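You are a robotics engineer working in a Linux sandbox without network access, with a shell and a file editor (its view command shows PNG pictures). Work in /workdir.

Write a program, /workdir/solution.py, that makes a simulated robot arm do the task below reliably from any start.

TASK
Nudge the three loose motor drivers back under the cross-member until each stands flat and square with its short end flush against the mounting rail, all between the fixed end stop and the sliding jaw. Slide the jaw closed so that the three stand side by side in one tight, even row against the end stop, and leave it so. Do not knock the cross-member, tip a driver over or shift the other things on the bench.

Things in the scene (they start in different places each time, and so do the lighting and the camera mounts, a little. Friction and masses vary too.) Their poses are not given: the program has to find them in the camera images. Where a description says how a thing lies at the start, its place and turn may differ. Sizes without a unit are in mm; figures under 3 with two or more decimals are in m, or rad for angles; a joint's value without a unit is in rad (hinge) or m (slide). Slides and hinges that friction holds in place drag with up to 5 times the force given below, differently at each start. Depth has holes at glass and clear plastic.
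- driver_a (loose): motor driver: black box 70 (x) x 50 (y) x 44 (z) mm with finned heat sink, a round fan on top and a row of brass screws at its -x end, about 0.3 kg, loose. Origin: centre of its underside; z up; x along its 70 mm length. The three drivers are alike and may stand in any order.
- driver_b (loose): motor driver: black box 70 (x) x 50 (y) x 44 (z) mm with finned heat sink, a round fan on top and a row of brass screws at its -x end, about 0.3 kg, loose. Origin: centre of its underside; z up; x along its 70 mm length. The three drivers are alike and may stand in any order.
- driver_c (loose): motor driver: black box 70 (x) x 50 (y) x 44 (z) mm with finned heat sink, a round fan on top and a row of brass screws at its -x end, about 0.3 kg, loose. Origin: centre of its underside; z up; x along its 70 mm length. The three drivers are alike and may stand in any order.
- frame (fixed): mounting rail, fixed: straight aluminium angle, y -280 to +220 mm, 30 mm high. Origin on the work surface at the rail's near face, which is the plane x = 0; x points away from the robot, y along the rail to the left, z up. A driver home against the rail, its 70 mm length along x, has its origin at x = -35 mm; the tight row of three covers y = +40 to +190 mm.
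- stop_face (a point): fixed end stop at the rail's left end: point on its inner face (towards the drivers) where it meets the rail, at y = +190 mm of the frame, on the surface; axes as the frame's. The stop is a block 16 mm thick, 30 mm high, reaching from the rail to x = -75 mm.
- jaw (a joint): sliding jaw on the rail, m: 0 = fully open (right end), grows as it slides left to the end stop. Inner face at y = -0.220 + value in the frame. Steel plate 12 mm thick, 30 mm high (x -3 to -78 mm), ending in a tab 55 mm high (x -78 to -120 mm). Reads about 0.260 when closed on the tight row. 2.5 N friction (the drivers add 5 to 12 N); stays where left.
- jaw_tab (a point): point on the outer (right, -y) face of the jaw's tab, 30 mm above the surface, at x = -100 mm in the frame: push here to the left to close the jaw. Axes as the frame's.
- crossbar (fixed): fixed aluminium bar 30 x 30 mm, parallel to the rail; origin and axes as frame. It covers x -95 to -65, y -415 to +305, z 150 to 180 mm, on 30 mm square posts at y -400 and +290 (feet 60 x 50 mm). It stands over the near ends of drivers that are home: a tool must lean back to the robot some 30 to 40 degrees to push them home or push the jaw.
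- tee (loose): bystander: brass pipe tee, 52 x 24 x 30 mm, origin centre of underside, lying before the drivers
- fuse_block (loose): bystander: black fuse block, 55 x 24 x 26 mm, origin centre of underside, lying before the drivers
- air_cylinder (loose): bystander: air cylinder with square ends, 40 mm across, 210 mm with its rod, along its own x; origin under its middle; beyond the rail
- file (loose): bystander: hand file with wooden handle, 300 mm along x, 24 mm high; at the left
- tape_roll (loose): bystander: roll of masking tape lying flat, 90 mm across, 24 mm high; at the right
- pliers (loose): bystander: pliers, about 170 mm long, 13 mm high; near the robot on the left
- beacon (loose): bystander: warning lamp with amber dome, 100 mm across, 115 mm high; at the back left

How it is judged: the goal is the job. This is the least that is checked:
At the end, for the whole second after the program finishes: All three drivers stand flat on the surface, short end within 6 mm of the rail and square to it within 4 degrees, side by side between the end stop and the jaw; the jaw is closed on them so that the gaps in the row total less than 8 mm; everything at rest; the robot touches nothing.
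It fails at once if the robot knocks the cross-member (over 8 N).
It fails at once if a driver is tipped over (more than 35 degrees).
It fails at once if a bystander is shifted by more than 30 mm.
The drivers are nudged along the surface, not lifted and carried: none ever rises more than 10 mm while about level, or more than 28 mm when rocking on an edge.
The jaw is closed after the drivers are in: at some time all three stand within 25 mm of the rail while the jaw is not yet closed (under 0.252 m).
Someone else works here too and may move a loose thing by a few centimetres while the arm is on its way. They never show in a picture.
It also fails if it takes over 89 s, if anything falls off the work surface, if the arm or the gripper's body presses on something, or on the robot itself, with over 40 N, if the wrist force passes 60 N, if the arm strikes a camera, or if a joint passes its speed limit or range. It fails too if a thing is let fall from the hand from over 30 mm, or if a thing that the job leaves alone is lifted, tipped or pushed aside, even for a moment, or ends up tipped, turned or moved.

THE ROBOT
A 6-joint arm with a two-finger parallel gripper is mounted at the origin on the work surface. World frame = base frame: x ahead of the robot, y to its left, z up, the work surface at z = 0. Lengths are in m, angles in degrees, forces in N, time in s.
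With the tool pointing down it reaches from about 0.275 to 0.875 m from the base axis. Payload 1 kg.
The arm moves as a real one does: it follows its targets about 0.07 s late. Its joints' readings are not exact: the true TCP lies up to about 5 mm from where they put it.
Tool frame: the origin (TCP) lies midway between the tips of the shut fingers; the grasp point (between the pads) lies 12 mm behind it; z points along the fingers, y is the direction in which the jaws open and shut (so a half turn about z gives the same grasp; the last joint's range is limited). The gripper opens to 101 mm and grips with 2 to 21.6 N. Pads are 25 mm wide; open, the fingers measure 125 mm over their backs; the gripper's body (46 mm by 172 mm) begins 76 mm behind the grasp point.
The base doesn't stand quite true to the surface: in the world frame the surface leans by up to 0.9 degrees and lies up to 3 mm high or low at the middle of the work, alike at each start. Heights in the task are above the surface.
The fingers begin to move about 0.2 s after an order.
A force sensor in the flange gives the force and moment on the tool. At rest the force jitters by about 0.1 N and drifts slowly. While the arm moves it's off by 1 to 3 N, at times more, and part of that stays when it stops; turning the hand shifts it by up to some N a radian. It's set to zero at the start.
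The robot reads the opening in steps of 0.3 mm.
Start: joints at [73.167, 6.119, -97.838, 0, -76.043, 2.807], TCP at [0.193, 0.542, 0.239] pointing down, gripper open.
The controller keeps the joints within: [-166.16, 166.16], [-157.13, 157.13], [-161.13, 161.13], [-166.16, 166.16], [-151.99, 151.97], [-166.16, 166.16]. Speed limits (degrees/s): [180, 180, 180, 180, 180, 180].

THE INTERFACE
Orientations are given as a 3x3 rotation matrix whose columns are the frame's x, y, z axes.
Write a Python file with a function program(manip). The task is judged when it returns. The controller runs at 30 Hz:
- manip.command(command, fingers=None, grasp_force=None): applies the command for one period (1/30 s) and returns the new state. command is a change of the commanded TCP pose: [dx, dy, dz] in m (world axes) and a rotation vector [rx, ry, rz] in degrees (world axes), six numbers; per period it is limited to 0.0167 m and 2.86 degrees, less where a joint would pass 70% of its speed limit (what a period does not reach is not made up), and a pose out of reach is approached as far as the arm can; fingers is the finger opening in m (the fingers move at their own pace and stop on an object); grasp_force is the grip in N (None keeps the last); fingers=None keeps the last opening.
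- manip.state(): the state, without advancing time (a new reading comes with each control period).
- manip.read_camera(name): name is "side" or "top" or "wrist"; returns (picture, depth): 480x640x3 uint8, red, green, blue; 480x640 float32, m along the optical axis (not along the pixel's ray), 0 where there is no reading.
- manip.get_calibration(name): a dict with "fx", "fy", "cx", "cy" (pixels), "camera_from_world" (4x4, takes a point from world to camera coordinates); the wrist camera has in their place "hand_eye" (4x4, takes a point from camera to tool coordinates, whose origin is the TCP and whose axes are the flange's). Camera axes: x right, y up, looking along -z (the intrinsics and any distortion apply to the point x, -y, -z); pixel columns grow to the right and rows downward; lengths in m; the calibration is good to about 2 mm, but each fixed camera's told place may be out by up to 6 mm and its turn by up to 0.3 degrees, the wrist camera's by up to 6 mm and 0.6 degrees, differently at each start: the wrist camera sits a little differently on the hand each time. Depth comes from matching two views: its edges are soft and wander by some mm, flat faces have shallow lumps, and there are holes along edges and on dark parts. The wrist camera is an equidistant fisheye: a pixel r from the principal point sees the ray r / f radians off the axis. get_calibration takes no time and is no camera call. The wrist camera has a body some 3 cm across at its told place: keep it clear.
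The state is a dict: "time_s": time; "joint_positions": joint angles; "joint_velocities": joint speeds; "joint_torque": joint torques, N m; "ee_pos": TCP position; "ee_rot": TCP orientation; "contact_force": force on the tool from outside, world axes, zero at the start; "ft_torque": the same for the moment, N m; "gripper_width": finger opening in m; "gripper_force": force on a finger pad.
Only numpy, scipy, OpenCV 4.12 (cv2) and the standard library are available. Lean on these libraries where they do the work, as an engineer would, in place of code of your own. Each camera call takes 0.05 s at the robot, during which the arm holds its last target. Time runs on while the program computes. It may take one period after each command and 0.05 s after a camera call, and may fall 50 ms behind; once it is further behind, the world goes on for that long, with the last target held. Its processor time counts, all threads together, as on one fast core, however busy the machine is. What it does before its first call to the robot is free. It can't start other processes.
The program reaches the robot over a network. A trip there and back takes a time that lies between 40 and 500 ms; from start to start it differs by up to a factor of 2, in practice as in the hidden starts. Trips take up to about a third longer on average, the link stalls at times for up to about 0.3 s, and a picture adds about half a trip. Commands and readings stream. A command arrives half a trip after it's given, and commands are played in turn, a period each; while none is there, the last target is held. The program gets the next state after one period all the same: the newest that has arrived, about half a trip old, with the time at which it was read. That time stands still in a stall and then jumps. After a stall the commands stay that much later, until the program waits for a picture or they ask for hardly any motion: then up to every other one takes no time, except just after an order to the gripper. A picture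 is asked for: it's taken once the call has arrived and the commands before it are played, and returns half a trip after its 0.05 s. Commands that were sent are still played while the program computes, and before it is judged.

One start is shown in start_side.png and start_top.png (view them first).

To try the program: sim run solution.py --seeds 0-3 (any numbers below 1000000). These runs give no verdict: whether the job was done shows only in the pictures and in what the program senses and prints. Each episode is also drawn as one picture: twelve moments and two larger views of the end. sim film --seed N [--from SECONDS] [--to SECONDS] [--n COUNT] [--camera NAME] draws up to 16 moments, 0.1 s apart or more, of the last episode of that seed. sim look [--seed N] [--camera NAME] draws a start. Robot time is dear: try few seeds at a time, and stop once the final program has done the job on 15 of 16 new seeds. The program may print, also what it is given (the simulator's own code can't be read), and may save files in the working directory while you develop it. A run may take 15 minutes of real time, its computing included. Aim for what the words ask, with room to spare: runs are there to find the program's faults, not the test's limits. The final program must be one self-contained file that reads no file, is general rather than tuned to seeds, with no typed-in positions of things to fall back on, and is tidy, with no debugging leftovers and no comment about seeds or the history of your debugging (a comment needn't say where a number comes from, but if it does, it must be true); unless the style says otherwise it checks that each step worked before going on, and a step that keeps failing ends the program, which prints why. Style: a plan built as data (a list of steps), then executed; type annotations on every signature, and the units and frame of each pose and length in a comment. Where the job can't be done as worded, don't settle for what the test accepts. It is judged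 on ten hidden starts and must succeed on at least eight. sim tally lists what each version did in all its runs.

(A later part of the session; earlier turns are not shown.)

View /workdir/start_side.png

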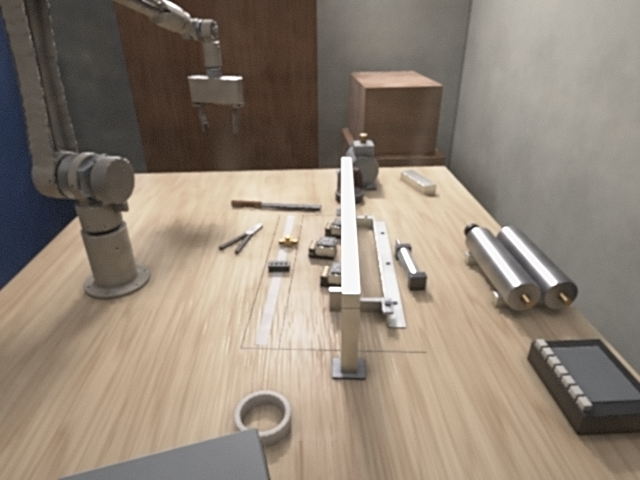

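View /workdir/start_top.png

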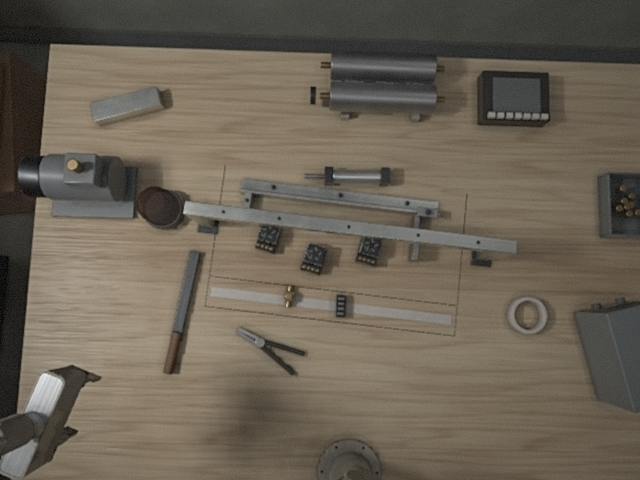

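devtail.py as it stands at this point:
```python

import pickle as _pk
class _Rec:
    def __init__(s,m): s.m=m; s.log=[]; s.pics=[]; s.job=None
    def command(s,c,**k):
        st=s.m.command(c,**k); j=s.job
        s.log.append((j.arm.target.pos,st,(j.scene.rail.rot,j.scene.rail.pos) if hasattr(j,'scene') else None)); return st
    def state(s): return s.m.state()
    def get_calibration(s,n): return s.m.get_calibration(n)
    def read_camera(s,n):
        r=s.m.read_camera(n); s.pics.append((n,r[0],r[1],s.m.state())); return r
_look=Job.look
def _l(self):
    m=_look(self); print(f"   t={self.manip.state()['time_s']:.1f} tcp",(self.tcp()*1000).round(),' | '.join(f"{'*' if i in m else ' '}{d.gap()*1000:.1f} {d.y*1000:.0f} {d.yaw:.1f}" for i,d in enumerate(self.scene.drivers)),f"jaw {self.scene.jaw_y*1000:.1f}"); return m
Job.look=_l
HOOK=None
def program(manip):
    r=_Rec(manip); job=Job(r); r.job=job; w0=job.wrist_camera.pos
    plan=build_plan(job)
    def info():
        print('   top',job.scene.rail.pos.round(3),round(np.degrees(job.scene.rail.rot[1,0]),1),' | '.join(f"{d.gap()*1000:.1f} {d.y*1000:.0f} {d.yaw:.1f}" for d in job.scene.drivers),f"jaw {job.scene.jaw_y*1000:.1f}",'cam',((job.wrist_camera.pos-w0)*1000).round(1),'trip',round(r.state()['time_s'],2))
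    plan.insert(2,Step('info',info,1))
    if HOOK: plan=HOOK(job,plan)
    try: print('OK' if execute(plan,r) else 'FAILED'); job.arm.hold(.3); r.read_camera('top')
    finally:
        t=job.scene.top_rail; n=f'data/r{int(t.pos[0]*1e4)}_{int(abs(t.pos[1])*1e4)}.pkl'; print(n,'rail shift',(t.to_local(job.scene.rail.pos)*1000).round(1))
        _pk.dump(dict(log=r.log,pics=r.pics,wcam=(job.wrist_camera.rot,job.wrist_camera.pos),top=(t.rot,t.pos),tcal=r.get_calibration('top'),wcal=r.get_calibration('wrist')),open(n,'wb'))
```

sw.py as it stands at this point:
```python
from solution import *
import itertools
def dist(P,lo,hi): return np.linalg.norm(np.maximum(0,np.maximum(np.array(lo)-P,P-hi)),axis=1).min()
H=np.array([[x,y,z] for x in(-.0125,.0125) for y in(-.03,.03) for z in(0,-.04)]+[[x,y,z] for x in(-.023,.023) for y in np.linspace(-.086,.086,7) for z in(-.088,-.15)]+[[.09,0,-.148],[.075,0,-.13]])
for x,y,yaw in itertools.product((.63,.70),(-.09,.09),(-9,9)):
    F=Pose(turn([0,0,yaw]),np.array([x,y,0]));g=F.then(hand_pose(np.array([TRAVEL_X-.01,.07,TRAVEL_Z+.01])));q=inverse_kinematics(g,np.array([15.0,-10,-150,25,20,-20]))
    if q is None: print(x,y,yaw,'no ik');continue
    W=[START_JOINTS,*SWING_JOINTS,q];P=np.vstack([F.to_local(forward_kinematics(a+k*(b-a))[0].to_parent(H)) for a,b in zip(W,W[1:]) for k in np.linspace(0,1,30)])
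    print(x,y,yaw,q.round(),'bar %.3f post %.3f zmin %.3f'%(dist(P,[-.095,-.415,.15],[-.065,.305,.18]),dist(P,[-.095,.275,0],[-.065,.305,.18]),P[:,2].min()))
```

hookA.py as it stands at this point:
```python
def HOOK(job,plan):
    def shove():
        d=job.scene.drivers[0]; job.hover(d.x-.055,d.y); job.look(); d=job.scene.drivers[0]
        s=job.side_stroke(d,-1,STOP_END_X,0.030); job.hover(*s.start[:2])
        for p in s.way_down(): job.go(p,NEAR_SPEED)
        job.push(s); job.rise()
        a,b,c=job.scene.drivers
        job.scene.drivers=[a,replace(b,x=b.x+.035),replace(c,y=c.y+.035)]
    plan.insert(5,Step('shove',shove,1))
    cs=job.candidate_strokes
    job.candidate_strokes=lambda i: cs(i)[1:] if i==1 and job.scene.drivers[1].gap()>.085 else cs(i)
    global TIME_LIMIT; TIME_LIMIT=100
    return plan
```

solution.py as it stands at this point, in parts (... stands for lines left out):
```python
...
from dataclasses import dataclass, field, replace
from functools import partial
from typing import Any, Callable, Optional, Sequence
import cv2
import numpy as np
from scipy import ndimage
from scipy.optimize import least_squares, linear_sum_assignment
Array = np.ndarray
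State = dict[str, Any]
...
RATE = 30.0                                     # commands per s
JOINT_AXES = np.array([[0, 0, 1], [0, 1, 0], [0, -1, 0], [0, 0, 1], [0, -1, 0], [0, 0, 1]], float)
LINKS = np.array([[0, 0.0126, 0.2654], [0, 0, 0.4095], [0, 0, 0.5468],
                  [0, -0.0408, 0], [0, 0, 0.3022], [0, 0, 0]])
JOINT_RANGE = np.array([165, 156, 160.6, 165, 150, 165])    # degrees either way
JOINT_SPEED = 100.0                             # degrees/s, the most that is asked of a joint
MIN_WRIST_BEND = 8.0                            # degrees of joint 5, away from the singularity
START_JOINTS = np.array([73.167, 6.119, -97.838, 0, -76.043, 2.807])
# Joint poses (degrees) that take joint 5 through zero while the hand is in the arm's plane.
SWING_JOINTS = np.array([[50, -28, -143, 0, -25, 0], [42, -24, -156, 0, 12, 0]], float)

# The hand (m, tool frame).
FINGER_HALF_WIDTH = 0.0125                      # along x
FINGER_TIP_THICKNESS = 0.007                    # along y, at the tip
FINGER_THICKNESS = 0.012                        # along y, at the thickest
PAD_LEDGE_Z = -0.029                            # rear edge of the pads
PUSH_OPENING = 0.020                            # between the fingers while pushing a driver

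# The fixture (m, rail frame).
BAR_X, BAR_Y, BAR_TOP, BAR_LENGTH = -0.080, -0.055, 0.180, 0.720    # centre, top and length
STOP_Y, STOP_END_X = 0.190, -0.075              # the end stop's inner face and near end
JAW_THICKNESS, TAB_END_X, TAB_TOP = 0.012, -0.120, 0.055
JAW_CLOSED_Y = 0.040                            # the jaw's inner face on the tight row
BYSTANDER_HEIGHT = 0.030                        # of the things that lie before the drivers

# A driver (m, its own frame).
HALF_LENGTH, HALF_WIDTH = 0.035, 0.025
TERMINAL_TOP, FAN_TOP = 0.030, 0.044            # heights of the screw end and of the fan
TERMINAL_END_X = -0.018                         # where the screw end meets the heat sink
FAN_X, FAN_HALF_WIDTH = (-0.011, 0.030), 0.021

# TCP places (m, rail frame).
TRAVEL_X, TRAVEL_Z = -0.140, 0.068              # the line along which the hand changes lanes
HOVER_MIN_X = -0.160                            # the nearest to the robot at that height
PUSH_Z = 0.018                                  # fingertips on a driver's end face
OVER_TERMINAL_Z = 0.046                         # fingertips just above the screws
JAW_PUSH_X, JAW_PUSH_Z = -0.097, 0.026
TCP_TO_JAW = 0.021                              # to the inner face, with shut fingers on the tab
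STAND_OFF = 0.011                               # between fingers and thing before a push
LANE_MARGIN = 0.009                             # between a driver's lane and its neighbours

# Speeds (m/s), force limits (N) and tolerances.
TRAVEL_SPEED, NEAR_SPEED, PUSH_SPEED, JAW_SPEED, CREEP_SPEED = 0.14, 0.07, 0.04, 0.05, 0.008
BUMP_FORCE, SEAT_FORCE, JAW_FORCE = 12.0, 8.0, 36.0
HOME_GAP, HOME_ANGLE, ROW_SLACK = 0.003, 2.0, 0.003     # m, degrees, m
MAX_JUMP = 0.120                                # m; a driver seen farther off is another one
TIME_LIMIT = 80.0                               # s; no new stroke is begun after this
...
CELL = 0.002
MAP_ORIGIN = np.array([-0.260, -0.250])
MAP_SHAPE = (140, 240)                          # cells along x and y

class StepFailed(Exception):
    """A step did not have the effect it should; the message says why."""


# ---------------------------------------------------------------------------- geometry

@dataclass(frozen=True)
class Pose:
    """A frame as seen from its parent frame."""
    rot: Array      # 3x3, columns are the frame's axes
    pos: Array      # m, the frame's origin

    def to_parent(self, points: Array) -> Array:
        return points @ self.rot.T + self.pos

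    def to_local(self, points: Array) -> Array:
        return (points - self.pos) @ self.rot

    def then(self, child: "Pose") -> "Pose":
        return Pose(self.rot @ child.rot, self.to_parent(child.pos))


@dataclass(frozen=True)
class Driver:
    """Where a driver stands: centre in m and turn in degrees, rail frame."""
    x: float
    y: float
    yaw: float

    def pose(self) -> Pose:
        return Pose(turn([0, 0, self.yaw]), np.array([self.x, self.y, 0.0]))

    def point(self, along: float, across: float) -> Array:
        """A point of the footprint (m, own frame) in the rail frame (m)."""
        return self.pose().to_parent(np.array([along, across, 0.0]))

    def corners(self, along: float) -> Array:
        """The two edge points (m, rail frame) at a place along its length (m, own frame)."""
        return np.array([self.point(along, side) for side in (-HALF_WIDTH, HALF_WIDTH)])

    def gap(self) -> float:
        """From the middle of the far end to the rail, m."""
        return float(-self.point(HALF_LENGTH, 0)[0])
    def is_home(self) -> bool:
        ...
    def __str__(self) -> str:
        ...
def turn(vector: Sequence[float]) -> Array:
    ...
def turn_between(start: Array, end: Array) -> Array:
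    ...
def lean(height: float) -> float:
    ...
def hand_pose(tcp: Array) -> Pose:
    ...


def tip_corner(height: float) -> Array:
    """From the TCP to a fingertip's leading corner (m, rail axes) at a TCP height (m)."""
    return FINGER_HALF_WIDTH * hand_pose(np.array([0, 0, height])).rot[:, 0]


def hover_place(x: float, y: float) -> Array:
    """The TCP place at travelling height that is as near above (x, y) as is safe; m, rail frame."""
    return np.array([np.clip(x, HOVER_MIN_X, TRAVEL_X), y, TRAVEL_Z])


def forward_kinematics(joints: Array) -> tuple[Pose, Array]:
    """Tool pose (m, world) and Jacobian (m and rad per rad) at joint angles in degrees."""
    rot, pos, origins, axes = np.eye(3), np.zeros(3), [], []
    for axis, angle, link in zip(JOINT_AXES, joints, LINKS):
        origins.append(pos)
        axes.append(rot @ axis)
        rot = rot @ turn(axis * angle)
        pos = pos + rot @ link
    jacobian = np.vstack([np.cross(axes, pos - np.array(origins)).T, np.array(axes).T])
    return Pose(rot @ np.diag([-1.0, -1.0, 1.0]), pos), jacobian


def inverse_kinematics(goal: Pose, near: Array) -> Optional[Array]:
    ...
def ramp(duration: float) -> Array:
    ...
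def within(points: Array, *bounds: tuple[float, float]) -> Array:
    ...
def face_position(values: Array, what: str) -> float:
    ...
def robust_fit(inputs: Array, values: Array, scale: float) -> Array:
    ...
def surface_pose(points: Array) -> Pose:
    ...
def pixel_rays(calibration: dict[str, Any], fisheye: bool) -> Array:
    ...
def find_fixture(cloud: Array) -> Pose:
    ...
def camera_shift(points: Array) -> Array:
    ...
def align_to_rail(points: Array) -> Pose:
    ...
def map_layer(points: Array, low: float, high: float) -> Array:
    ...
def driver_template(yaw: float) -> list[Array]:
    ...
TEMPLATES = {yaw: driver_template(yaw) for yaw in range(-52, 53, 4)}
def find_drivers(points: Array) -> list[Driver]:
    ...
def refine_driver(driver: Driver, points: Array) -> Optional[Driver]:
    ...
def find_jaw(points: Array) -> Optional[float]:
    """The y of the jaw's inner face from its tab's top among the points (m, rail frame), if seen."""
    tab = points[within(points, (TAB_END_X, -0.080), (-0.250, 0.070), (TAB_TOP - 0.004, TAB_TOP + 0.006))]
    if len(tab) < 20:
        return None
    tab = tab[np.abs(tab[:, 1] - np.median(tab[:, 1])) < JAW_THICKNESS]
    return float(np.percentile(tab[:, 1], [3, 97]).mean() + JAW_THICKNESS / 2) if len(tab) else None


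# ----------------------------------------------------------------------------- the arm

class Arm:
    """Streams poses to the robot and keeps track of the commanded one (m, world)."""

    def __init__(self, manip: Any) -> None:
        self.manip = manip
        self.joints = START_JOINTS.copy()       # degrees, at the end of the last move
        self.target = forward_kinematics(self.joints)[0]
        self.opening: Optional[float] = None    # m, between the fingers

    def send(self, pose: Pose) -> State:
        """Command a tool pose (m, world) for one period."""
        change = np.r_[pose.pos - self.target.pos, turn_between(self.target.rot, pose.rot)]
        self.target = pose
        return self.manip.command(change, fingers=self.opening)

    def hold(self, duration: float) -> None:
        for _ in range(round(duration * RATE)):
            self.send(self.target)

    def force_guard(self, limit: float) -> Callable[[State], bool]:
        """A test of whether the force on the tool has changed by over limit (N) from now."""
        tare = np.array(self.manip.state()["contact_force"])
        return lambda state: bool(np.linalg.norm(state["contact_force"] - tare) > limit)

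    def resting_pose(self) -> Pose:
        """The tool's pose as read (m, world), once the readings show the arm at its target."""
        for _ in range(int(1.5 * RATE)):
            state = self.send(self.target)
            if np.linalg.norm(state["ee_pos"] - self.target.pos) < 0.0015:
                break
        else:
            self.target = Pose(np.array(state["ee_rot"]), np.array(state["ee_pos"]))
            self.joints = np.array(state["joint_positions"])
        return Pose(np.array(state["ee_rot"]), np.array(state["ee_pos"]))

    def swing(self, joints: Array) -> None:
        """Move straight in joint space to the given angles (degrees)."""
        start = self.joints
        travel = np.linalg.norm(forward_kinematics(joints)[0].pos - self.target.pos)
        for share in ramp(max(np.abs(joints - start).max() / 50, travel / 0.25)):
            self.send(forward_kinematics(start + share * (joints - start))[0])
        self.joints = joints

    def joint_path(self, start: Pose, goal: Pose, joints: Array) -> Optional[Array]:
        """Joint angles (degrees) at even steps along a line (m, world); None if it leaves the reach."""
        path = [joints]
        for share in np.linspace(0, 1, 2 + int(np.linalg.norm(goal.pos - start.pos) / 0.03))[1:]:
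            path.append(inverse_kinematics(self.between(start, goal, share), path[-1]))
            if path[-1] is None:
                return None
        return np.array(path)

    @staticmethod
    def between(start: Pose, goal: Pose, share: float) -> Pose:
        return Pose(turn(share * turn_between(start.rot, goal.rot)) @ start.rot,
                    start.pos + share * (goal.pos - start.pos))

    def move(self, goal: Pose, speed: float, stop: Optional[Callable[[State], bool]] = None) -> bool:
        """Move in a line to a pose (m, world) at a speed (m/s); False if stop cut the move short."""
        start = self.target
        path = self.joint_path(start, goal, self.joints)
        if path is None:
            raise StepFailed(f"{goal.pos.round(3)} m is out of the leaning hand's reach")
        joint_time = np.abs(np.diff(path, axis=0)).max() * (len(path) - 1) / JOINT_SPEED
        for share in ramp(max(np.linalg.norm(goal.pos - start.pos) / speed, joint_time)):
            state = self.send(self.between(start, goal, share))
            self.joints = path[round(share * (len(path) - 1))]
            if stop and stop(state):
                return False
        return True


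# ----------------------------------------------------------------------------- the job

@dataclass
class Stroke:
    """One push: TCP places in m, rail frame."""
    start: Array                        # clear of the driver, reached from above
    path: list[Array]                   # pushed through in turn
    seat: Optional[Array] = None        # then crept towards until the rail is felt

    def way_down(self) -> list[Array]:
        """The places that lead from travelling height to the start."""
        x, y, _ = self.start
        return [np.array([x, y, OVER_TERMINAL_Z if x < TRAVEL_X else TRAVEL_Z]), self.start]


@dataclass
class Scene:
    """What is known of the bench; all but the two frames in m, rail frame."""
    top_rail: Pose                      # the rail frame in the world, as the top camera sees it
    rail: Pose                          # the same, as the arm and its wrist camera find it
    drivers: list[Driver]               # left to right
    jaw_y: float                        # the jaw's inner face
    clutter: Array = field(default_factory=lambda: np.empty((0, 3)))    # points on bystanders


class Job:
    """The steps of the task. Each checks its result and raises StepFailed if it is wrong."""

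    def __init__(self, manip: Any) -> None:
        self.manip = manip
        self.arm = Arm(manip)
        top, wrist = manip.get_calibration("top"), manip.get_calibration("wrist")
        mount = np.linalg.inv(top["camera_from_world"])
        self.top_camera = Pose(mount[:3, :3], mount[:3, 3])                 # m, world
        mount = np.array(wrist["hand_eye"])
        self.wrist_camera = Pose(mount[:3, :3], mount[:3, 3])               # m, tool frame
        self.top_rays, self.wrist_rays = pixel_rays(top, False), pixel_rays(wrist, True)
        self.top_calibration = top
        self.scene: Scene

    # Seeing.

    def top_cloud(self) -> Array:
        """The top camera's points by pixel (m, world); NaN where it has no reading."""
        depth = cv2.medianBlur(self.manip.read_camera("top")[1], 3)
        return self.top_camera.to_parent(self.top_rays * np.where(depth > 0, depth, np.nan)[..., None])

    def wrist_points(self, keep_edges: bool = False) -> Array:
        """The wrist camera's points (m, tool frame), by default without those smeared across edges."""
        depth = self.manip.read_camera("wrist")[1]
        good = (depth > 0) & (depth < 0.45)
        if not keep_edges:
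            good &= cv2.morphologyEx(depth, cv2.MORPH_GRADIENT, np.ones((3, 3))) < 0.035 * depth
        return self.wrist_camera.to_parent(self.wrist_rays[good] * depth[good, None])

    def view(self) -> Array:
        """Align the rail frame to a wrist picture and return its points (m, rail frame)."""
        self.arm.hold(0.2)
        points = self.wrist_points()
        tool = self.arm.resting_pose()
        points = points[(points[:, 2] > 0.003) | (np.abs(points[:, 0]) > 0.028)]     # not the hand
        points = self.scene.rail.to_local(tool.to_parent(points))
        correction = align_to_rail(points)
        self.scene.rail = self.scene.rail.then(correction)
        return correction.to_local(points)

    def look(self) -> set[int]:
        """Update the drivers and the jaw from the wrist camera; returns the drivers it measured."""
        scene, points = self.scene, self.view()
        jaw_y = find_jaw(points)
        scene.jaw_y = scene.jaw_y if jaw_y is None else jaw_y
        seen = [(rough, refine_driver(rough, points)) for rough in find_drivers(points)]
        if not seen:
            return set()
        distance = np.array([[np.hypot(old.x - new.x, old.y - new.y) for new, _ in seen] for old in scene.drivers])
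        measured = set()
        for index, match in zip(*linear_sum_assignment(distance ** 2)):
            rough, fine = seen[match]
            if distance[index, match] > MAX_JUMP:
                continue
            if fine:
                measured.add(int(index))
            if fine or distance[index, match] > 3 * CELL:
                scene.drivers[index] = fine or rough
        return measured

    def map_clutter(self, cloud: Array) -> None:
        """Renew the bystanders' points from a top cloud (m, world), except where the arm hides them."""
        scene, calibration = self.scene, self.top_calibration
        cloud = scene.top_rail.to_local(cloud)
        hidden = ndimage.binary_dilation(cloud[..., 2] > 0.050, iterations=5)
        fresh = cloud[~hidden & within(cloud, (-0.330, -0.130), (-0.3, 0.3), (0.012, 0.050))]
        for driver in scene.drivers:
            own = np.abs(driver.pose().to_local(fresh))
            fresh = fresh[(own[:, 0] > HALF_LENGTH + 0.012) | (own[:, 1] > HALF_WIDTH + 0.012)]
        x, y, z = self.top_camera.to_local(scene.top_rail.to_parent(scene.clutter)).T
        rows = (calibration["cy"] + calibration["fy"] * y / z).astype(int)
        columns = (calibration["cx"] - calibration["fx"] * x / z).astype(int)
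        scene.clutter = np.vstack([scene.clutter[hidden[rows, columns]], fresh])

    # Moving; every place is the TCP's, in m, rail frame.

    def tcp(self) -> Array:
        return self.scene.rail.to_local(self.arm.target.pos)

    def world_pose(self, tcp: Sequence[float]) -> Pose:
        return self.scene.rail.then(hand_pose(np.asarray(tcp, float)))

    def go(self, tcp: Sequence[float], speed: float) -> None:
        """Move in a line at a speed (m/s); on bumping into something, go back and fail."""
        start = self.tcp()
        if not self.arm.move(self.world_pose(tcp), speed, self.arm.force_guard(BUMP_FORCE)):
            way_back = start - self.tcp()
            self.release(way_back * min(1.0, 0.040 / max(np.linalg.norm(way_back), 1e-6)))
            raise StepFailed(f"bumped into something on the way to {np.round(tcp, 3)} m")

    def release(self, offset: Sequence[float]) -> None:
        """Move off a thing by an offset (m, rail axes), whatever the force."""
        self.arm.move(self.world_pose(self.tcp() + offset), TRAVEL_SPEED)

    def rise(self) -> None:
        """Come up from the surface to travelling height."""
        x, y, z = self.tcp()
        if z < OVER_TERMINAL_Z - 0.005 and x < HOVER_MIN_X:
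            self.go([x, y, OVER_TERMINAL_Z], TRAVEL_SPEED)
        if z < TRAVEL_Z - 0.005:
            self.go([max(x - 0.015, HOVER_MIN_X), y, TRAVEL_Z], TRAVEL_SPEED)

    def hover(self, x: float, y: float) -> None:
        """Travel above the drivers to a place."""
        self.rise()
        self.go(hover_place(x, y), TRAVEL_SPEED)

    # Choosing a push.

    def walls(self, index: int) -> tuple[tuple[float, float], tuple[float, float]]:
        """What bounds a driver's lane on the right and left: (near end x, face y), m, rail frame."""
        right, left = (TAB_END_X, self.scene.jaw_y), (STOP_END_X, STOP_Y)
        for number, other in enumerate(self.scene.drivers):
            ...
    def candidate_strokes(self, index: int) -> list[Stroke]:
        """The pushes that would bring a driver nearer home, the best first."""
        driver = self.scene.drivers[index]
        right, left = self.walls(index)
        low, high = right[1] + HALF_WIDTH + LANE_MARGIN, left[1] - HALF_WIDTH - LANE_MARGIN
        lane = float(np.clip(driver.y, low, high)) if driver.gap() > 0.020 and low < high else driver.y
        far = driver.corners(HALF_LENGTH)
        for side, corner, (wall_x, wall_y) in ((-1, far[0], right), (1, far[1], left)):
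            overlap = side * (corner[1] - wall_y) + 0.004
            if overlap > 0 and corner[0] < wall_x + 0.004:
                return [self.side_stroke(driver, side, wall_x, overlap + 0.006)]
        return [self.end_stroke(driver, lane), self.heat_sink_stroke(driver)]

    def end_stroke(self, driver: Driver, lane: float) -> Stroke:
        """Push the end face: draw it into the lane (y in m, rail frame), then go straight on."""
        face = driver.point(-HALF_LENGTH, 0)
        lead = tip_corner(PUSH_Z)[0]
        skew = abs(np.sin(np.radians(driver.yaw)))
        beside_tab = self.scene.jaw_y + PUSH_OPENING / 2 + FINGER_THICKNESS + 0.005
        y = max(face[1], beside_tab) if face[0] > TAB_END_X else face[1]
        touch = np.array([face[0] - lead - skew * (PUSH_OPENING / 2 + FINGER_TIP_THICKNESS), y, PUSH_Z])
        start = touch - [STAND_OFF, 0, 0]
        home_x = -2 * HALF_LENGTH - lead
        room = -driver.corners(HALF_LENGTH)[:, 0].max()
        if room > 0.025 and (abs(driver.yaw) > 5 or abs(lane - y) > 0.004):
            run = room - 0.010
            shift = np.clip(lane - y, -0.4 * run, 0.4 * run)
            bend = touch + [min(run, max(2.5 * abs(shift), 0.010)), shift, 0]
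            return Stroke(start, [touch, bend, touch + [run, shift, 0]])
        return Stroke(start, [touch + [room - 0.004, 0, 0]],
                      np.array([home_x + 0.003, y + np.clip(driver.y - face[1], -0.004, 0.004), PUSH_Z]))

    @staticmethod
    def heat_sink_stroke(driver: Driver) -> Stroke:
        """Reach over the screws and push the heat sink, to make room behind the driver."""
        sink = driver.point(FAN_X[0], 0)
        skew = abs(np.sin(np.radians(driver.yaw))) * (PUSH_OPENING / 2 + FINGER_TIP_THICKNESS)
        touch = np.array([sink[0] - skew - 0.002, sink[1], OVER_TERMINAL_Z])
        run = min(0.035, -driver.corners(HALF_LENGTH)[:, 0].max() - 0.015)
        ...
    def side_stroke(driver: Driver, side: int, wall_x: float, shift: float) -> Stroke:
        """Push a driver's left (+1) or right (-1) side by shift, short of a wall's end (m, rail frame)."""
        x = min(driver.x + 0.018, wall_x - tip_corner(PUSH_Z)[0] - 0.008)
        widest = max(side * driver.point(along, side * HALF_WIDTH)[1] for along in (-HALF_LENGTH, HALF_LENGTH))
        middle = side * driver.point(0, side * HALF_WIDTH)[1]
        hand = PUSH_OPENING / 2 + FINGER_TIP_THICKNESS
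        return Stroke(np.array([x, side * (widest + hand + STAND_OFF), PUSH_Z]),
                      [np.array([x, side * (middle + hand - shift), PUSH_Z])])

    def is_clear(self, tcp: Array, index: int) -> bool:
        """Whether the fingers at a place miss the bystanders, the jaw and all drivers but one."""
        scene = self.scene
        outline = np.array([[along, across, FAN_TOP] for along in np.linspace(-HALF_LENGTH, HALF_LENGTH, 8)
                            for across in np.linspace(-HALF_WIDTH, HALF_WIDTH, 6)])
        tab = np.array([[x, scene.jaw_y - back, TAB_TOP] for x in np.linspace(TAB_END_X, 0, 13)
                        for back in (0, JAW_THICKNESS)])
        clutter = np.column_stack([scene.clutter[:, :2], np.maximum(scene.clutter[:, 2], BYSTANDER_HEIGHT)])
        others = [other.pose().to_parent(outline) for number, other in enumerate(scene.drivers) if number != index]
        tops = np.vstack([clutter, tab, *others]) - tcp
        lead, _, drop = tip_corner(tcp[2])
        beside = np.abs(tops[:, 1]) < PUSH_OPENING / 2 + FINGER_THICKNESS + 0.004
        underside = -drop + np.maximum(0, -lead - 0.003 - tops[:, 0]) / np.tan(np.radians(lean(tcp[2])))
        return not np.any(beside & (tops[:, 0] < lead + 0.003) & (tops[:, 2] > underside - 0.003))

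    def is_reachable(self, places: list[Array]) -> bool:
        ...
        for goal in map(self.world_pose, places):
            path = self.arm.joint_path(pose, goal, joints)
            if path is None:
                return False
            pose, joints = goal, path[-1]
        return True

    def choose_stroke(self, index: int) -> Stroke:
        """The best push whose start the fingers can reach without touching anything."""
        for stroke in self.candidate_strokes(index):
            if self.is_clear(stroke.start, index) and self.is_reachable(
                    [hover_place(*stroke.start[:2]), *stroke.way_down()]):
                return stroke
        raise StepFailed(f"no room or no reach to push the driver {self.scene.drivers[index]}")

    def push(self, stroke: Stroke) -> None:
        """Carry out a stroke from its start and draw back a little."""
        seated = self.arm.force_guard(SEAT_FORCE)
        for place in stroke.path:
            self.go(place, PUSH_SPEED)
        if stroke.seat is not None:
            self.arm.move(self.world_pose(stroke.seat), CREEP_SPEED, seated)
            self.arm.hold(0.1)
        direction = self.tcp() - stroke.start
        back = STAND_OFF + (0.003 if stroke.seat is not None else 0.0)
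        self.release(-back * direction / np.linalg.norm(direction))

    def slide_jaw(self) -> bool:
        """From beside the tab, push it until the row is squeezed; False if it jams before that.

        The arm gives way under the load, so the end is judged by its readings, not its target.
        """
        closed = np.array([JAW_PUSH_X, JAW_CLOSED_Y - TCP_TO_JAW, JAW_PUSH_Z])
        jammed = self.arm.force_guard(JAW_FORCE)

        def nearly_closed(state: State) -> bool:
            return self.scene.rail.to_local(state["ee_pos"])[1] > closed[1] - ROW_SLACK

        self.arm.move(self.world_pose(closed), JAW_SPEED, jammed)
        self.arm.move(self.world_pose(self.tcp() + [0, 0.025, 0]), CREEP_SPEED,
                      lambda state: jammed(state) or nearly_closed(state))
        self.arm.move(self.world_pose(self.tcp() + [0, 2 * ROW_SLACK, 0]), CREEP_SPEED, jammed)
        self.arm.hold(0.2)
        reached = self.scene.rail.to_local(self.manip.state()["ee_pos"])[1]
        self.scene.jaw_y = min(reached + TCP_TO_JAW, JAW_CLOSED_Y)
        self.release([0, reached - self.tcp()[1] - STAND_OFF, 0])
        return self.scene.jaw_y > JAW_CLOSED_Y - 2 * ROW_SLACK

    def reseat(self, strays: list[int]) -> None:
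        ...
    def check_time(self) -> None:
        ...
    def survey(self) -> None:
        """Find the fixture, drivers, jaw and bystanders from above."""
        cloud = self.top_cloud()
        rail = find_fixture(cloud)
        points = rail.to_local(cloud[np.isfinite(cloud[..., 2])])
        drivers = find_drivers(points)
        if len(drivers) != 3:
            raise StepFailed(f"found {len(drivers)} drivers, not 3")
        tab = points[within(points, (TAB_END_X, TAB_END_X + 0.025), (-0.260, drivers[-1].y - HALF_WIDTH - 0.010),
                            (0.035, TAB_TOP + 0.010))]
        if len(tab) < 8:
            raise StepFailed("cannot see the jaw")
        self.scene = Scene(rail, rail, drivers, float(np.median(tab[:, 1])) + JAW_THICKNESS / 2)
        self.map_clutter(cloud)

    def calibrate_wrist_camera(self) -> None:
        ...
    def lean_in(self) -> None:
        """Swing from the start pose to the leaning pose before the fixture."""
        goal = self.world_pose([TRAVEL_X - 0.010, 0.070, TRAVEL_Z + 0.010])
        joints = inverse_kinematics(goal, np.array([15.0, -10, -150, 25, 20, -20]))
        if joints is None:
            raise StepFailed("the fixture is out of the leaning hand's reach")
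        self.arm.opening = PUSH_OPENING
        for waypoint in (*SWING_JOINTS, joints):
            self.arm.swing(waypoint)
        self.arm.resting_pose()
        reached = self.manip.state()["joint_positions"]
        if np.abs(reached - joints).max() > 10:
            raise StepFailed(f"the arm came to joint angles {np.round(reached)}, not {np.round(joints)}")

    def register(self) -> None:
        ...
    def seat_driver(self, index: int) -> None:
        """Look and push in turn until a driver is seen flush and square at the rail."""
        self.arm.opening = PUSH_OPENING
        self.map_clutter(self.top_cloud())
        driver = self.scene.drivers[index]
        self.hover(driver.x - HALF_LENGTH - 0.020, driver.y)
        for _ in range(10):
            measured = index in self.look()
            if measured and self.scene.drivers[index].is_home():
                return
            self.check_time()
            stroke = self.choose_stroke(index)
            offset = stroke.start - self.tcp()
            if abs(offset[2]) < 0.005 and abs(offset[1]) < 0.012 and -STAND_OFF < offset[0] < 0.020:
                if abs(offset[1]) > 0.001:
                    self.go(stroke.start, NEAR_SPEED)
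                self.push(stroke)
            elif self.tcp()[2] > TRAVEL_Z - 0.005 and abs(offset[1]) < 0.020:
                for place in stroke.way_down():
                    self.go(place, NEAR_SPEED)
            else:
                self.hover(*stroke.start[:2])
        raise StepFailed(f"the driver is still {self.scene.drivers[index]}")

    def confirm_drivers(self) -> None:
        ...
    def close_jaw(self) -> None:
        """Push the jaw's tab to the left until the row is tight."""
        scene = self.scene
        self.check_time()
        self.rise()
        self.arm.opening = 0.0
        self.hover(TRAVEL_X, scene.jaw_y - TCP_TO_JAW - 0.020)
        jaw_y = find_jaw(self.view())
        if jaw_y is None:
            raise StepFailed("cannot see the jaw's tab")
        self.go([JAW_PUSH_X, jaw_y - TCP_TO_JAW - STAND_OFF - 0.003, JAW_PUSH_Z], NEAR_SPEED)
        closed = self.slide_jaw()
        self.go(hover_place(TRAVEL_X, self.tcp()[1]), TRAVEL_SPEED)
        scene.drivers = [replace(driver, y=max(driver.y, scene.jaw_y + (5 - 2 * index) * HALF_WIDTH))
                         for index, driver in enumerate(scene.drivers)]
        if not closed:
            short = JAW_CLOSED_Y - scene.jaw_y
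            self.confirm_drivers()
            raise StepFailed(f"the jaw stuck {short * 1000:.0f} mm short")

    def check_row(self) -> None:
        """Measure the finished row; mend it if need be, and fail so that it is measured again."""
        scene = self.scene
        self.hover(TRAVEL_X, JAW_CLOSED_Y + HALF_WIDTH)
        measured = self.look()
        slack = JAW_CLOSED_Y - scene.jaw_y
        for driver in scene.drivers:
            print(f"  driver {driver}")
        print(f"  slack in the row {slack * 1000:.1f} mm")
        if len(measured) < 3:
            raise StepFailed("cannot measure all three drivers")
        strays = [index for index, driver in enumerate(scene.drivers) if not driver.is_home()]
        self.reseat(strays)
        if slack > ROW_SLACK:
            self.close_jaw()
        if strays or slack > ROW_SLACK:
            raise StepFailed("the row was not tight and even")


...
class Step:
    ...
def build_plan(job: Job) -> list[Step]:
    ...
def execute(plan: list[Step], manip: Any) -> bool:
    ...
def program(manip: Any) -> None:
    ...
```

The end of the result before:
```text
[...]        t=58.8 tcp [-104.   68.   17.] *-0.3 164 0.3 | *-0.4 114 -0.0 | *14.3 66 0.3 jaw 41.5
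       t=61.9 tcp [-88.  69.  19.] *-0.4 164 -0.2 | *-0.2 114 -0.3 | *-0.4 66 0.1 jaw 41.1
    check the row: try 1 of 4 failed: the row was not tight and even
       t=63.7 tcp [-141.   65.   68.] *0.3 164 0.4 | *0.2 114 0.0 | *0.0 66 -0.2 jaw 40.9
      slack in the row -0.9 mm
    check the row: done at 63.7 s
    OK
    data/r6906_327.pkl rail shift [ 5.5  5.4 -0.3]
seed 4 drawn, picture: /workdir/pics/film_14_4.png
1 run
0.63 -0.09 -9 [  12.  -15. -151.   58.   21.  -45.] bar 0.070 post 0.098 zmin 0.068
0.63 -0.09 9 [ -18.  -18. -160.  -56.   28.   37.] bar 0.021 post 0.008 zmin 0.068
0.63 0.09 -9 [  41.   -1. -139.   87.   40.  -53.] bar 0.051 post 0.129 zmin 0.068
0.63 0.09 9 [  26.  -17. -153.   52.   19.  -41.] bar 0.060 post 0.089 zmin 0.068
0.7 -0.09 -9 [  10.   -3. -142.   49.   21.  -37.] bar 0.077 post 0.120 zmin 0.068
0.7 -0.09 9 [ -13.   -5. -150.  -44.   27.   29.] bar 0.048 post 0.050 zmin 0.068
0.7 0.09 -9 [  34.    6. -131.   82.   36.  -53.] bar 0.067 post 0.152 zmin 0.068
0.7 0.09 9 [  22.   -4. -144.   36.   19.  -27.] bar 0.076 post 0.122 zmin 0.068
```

```bash
cd /workdir; cat > ed2.py <<'E'
s=open('solution.py').read()
def rep(a,b):
    global s
    assert s.count(a)==1,(s.count(a),a); s=s.replace(a,b)
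def block(a,b,new):
    global s
    i=s.index(a);j=s.index(b,i);s=s[:i]+new+s[j:]
rep('[42, -24, -156, 0, 12, 0]','[42, -27, -158, 0, 10, 0]')
rep('''START_JOINTS = np''','''HOVER_MIN_WORLD_X = 0.480                       # m, world; the elbow's limit at travelling height
START_JOINTS = np''')
rep('''STOP_Y, STOP_END_X''','''POST_X, POST_Y = -0.095, 0.275                  # the left post's near right corner
STOP_Y, STOP_END_X''') if False else None
rep('''STOP_Y, STOP_END_X = 0.190''','''POST_X, POST_Y = -0.095, 0.275                  # the left post's near right edge
STOP_Y, STOP_END_X = 0.190''')
rep('''HOVER_MIN_X = -0.160                            # the nearest to the robot at that height
''','''HOVER_MIN_X = -0.160                            # the farthest back the hand goes at that height
''')
rep('''OVER_TERMINAL_Z = 0.046                         # fingertips just above the screws
''','''DRAG_Z = 0.047                                  # fingertips pressing lightly on a driver's top
SLOPE_X, SLOPE_Z = 0.016, 0.060                 # the way down to a place begins this far ahead, this high
''')
block('def hover_place','def forward_kinematics','')
block('@dataclass\nclass Stroke','@dataclass\nclass Scene','''@dataclass
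class Stroke:
    """One push: TCP places and offsets in m, rail frame."""
    start: Array                        # clear of the driver, reached from above
    path: list[Array]                   # pushed through in turn
    leave: Array                        # the offset that takes the fingers off the driver
    seat: Optional[Array] = None        # after the path, crept towards until the rail is felt
    keeps_view: bool = True             # whether the wrist camera sees the driver from its end

    def way_down(self) -> list[Array]:
        """The places that lead from travelling height to the start."""
        x, y, z = self.start
        return [np.array([x + SLOPE_X, y, SLOPE_Z]), self.start] if z < SLOPE_Z else [self.start]


''')
block('    def look(self)','    # Moving;','''    def adopt(self, seen: list[Driver], tolerances: list[float]) -> dict[int, int]:
        """Match seen drivers to the known ones; returns the place in seen of each one matched.

        A seen driver replaces the known one if they are at least its tolerance (m) apart.
        """
        known = self.scene.drivers
        apart = np.array([[np.hypot(old.x - new.x, old.y - new.y) for new in seen] for old in known])
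        matches = {int(index): int(match) for index, match in zip(*linear_sum_assignment(apart ** 2))
                   if apart[index, match] < MAX_JUMP}
        for index, match in matches.items():
            if apart[index, match] >= tolerances[match]:
                known[index] = seen[match]
        for driver in known:
            own = np.abs(driver.pose().to_local(self.scene.clutter))
            self.scene.clutter = self.scene.clutter[(own[:, 0] > HALF_LENGTH + 0.012) | (own[:, 1] > HALF_WIDTH + 0.012)]
        return matches

    def look(self) -> dict[int, bool]:
        """Update drivers and jaw from the wrist camera; tells of each driver seen if it was measured finely."""
        points = self.view()
        jaw_y = find_jaw(points)
        if jaw_y is not None:
            self.scene.jaw_y = jaw_y
        rough = find_drivers(points)
        fine = [refine_driver(driver, points) for driver in rough]
        matches = self.adopt([better or driver for better, driver in zip(fine, rough)],
                             [0.0 if better else 3 * CELL for better in fine])
        return {index: fine[match] is not None for index, match in matches.items()}

    def look_from_top(self, cloud: Array) -> None:
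        """Update bystanders and moved drivers from a top cloud (m, world), except where they are hidden."""
        scene, calibration = self.scene, self.top_calibration
        cloud = scene.top_rail.to_local(cloud)
        hidden = ndimage.binary_dilation(cloud[..., 2] > TAB_TOP, iterations=5)
        x, y, z = self.top_camera.to_local(scene.top_rail.to_parent(scene.clutter)).T
        rows = (calibration["cy"] + calibration["fy"] * y / z).astype(int)
        columns = (calibration["cx"] - calibration["fx"] * x / z).astype(int)
        points = cloud[~hidden & np.isfinite(cloud[..., 2])]
        scene.clutter = np.vstack([scene.clutter[hidden[rows, columns]],
                                   points[within(points, (-0.330, -0.140), (-0.3, 0.3), (0.012, TAB_TOP))]])
        before_bar = [driver for driver in find_drivers(points) if driver.x < BAR_X]
        self.adopt(before_bar, [0.015] * len(before_bar))

''')
block('    def rise(self','    # Choosing a push','''    def hover_place(self, x: float, y: float) -> Array:
        """The place at travelling height that is as near above a point as reach and safety allow."""
        place = np.array([np.clip(x, HOVER_MIN_X, TRAVEL_X), y, TRAVEL_Z])
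        place[0] += max(0.0, HOVER_MIN_WORLD_X - self.scene.rail.to_parent(place)[0])
        return place

    def rise(self) -> None:
        """Come up from the surface to travelling height."""
        x, y, z = self.tcp()
        if z < SLOPE_Z:
            above = self.hover_place(x, y)
            if above[0] > x:
                self.go([min(x + SLOPE_X, above[0]), y, SLOPE_Z], TRAVEL_SPEED)
            self.go(above, TRAVEL_SPEED)

    def hover(self, x: float, y: float) -> None:
        """Travel above the drivers to a place."""
        self.rise()
        self.go(self.hover_place(x, y), TRAVEL_SPEED)

    def hover_at_driver(self, index: int) -> None:
        driver = self.scene.drivers[index]
        self.hover(driver.x - HALF_LENGTH - 0.020, driver.y)

''')
rep('''        return [self.end_stroke(driver, lane), self.heat_sink_stroke(driver)]
''','''        return [self.end_stroke(driver, lane)] + ([self.top_stroke(driver)] if driver.gap() > 0.060 else [])
''')
rep('''            return Stroke(start, [touch, bend, touch + [run, shift, 0]])
        return Stroke(start, [touch + [room - 0.004, 0, 0]],
                      np.array([home_x + 0.003, y + np.clip(driver.y - face[1], -0.004, 0.004), PUSH_Z]))
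''','''            return Stroke(start, [touch, bend, touch + [run, shift, 0]], np.array([-STAND_OFF, 0, 0]))
        seat = np.array([home_x + SEAT_PRESS, y + np.clip(driver.y - face[1], -0.004, 0.004), PUSH_Z])
        return Stroke(start, [touch + [room - 0.004, 0, 0]], np.array([-STAND_OFF - SEAT_PRESS, 0, 0]), seat)
''')
rep('''LANE_MARGIN =''','''SEAT_PRESS = 0.003                              # aimed this far beyond home, which the arm gives
LANE_MARGIN =''')
block('    @staticmethod\n    def heat_sink_stroke','    @staticmethod\n    def side_stroke','''    def top_stroke(self, driver: Driver) -> Stroke:
        """Slide a driver forward by its top, where the fingers cannot get behind it."""
        x = max(driver.x, self.hover_place(driver.x, driver.y)[0])
        press = np.array([x, driver.y, DRAG_Z])
        return Stroke(np.array([x, driver.y, TRAVEL_Z]), [press, press + [0.040, 0, 0]],
                      np.array([0, 0, TRAVEL_Z - DRAG_Z]), keeps_view=False)

''')
rep('''        hand = PUSH_OPENING / 2 + FINGER_TIP_THICKNESS
        return Stroke(np.array([x, side * (widest + hand + STAND_OFF), PUSH_Z]),
                      [np.array([x, side * (middle + hand - shift), PUSH_Z])])
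''','''        hand = PUSH_OPENING / 2 + FINGER_THICKNESS
        return Stroke(np.array([x, side * (widest + hand + 0.007), PUSH_Z]),
                      [np.array([x, side * (middle + hand - shift), PUSH_Z])],
                      np.array([0, side * STAND_OFF, 0]), keeps_view=False)
''')
rep('overlap + 0.006)]','overlap + LANE_MARGIN)]')
rep('miss the bystanders, the jaw and all','miss the bystanders, jaw, left post and all')
rep('tops = np.vstack([clutter, tab, *others])','tops = np.vstack([clutter, tab, [POST_X, POST_Y, BAR_TOP], *others])')
rep('''            if self.is_clear(stroke.start, index) and self.is_reachable(
                    [hover_place(*stroke.start[:2]), *stroke.way_down()]):
''','''            approach = [] if self.is_at(stroke) else [self.hover_place(*stroke.start[:2]), *stroke.way_down()]
            if self.is_clear(stroke.start, index) and self.is_reachable([*approach, stroke.start]):
''')
rep('''    def choose_stroke(self''','''    def is_at(self, stroke: Stroke) -> bool:
        """Whether the fingers are near enough to a stroke's start to go there directly."""
        ahead, aside, above = stroke.start - self.tcp()
        return bool(-STAND_OFF < ahead < 0.020 and abs(aside) < 0.012 and abs(above) < 0.005)

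    def choose_stroke(self''')
block('        """Carry out a stroke','    def slide_jaw','''        """Carry out a stroke from near its start and draw back a little."""
        if np.linalg.norm((stroke.start - self.tcp())[1:]) > 0.002:
            self.go(stroke.start, NEAR_SPEED)
        seated = self.arm.force_guard(SEAT_FORCE)
        for place in stroke.path:
            self.go(place, PUSH_SPEED)
        if stroke.seat is not None:
            self.arm.move(self.world_pose(stroke.seat), CREEP_SPEED, seated)
            self.arm.hold(0.1)
        self.release(stroke.leave)

''')
rep('self.map_clutter(cloud)','self.look_from_top(cloud)')
rep('goal = self.world_pose([TRAVEL_X - 0.010, 0.070, TRAVEL_Z + 0.010])','goal = self.world_pose(self.hover_place(TRAVEL_X, 0.070) + [0, 0, 0.010])')
block('        self.arm.opening = PUSH_OPENING\n        self.map_clutter','        raise StepFailed(f"the driver is still','''        self.rise()
        self.arm.opening = PUSH_OPENING
        self.look_from_top(self.top_cloud())
        self.hover_at_driver(index)
        for _ in range(8):
            seen = self.look()
            driver = self.scene.drivers[index]
            if seen.get(index) and driver.is_home():
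                return
            self.check_time()
            if index not in seen:
                self.hover(TRAVEL_X, driver.y - np.copysign(0.120, driver.y))     # out of the top camera's way
                raise StepFailed("lost sight of the driver")
            stroke = self.choose_stroke(index)
            if not self.is_at(stroke):
                if self.tcp()[2] < SLOPE_Z or abs(stroke.start[1] - self.tcp()[1]) > 0.015:
                    self.hover(*stroke.start[:2])
                for place in stroke.way_down():
                    self.go(place, NEAR_SPEED)
                if stroke.keeps_view:
                    continue        # measure once more, from close behind it
            self.push(stroke)
            if not stroke.keeps_view:
                self.hover_at_driver(index)
''')
rep('self.go(hover_place(TRAVEL_X, self.tcp()[1]), TRAVEL_SPEED)','self.rise()')
rep('''        measured = self.look()
''','''        measured = sum(self.look().values())
''')
rep('if len(measured) < 3','if measured < 3')
open('solution.py','w').write(s)
E
python3 ed2.py
sed -i "s/'\*' if i in m else ' '/'*' if m.get(i) else '~' if i in m else ' '/" devtail.py
sed -i 's/TRAVEL_X-.01,.07/TRAVEL_X,.07/' sw.py; python3 sw.py
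cat > a6.py <<'E'
from solution import *
import itertools
for xw in (.47,.475,.48):
  for dz in (-.006,0,.006):
    bad=0;m=0;b=99
    for yaw in (-8,0,8):
        q=np.array([30.,0,-145,40,30,-30])
        for y in np.arange(.2,-.3,-.02):
            r=inverse_kinematics(Pose(turn([0,0,yaw]),np.array([xw,y,dz])).then(hand_pose(np.array([0,0,TRAVEL_Z]))),q)
            if r is None: bad+=1
            else: q=r;m=min(m,q[2]);b=min(b,q[4])
    print(xw,dz,bad,round(m,1),round(b,1))
E
python3 a6.py
sed -i 's/global TIME_LIMIT; TIME_LIMIT=100//' hookA.py; cat solution.py devtail.py hookA.py > devA.py; sim run devA.py --seeds 5 | grep -v '^      driver'
```

```text
0.63 -0.09 -9 [  11.  -13. -150.   56.   21.  -43.] bar 0.067 post 0.098 zmin 0.067
0.63 -0.09 9 [ -17.  -16. -159.  -53.   27.   35.] bar 0.028 post 0.015 zmin 0.068
0.63 0.09 -9 [  40.   -0. -138.   86.   39.  -53.] bar 0.048 post 0.131 zmin 0.068
0.63 0.09 9 [  26.  -14. -151.   50.   19.  -39.] bar 0.062 post 0.100 zmin 0.068
0.7 -0.09 -9 [  10.   -2. -141.   48.   21.  -36.] bar 0.071 post 0.119 zmin 0.068
0.7 -0.09 9 [ -12.   -4. -149.  -43.   26.   28.] bar 0.049 post 0.053 zmin 0.068
0.7 0.09 -9 [  33.    7. -130.   81.   35.  -53.] bar 0.061 post 0.152 zmin 0.068
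0.7 0.09 9 [  22.   -3. -143.   34.   19.  -26.] bar 0.071 post 0.124 zmin 0.067
0.47 -0.006 0 -160.3 18.0
0.47 0 1 -160.5 16.3
0.47 0.006 2 -160.5 14.5
0.475 -0.006 0 -159.5 18.4
0.475 0 0 -159.8 16.8
0.475 0.006 0 -160.1 15.1
0.48 -0.006 0 -158.8 18.8
0.48 0 0 -159.0 17.2
0.48 0.006 0 -159.3 15.6
seed 5: ran (82.84 s, 2.63 s of it while the program computed)
  peaks (forces smoothed over 0.04 s; joint_speed as a share of its limit): {'wrist_N': 21.6, 'joint_speed': 0.4}
  printed:
    survey the bench: done at 0.4 s
    calibrate the wrist camera: done at 0.6 s
       top [ 0.672  0.041 -0.002] -3.1 111.1 144 -20.0 | 87.8 24 12.0 | 91.1 -118 -20.0 jaw -215.1 cam [-3.2 -1.7 -4.6] trip 0.61
    info: done at 0.6 s
    lean in: done at 4.7 s
    register the fixture: done at 5.2 s
       t=6.6 tcp [-160.  144.   68.] *113.1 144 -10.7 | *92.2 18 13.5 |  91.1 -118 -20.0 jaw -215.1
    shove: done at 11.3 s
       t=13.1 tcp [-160.  174.   68.] *115.1 174 -6.5 | *92.5 18 14.1 |  95.1 -118 -20.0 jaw -215.1
       t=18.6 tcp [-160.  174.   68.] *109.7 158 6.4 | *92.3 18 13.7 |  95.1 -118 -20.0 jaw -215.1
       t=24.0 tcp [-160.  158.   68.] *109.9 150 6.3 | *92.2 18 12.5 |  95.1 -118 -20.0 jaw -215.1
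       t=26.3 tcp [-201.  146.   18.] *110.1 150 6.8 | *92.9 18 15.0 |  95.1 -118 -20.0 jaw -215.1
       t=30.9 tcp [-103.  150.   18.] *15.0 150 -0.2 |  92.9 18 15.0 |  95.1 -118 -20.0 jaw -215.1
       t=33.9 tcp [-89. 150.  18.] *-0.0 148 0.2 |  92.9 18 15.0 |  95.1 -118 -20.0 jaw -215.1
    seat the left driver: done at 33.9 s
       t=37.0 tcp [-161.   19.   68.] *0.1 148 -1.1 | *92.8 20 14.1 | *95.4 -118 -18.1 jaw -217.1
       t=41.7 tcp [-160.   20.   68.] *0.1 148 -1.8 | *47.8 20 12.4 | *95.1 -118 -18.1 jaw -218.0
       t=44.0 tcp [-139.   13.   17.] *0.3 148 0.3 | *47.6 18 13.9 | ~95.1 -118 -18.1 jaw -218.0
       t=47.2 tcp [-106.   18.   18.] *0.1 150 -0.9 | *19.0 18 -0.2 |  95.1 -118 -18.1 jaw -218.0
       t=50.4 tcp [-89.  18.  17.] *0.2 148 -0.0 | *0.0 18 0.1 |  95.1 -118 -18.1 jaw -218.0
    seat the middle driver: done at 50.4 s
       t=53.5 tcp [-161. -118.   68.] *0.4 150 -0.8 | *0.2 18 -1.2 | ~95.1 -118 -18.1 jaw -218.3
       t=55.7 tcp [-186. -107.   18.] *-0.3 150 0.4 | *0.0 18 -1.3 | *95.4 -118 -17.2 jaw -218.1
       t=59.8 tcp [-108. -119.   18.]  -0.3 150 0.4 | *0.1 18 -0.0 | *19.9 -118 0.1 jaw -218.4
       t=63.0 tcp [ -89. -118.   18.]  -0.3 150 0.4 | *-0.2 18 -0.2 | *0.0 -116 0.1 jaw -218.4
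    seat the right driver: done at 63.0 s
       t=65.6 tcp [-141.   17.   68.] *0.1 148 -1.2 | *0.2 18 0.2 | *-0.2 -116 -0.4 jaw -215.1
    confirm the drivers: done at 65.6 s
    close the jaw: done at 79.5 s
       t=80.8 tcp [-139.   65.   70.] *0.1 164 -0.0 | *0.1 114 0.5 | *0.2 64 0.7 jaw 40.1
      slack in the row -0.1 mm
    check the row: done at 80.8 s
    OK
    data/r6717_406.pkl rail shift [2.1 5.1 0.6]
seed 5 drawn, picture: /workdir/pics/film_15_5.png
1 run
```

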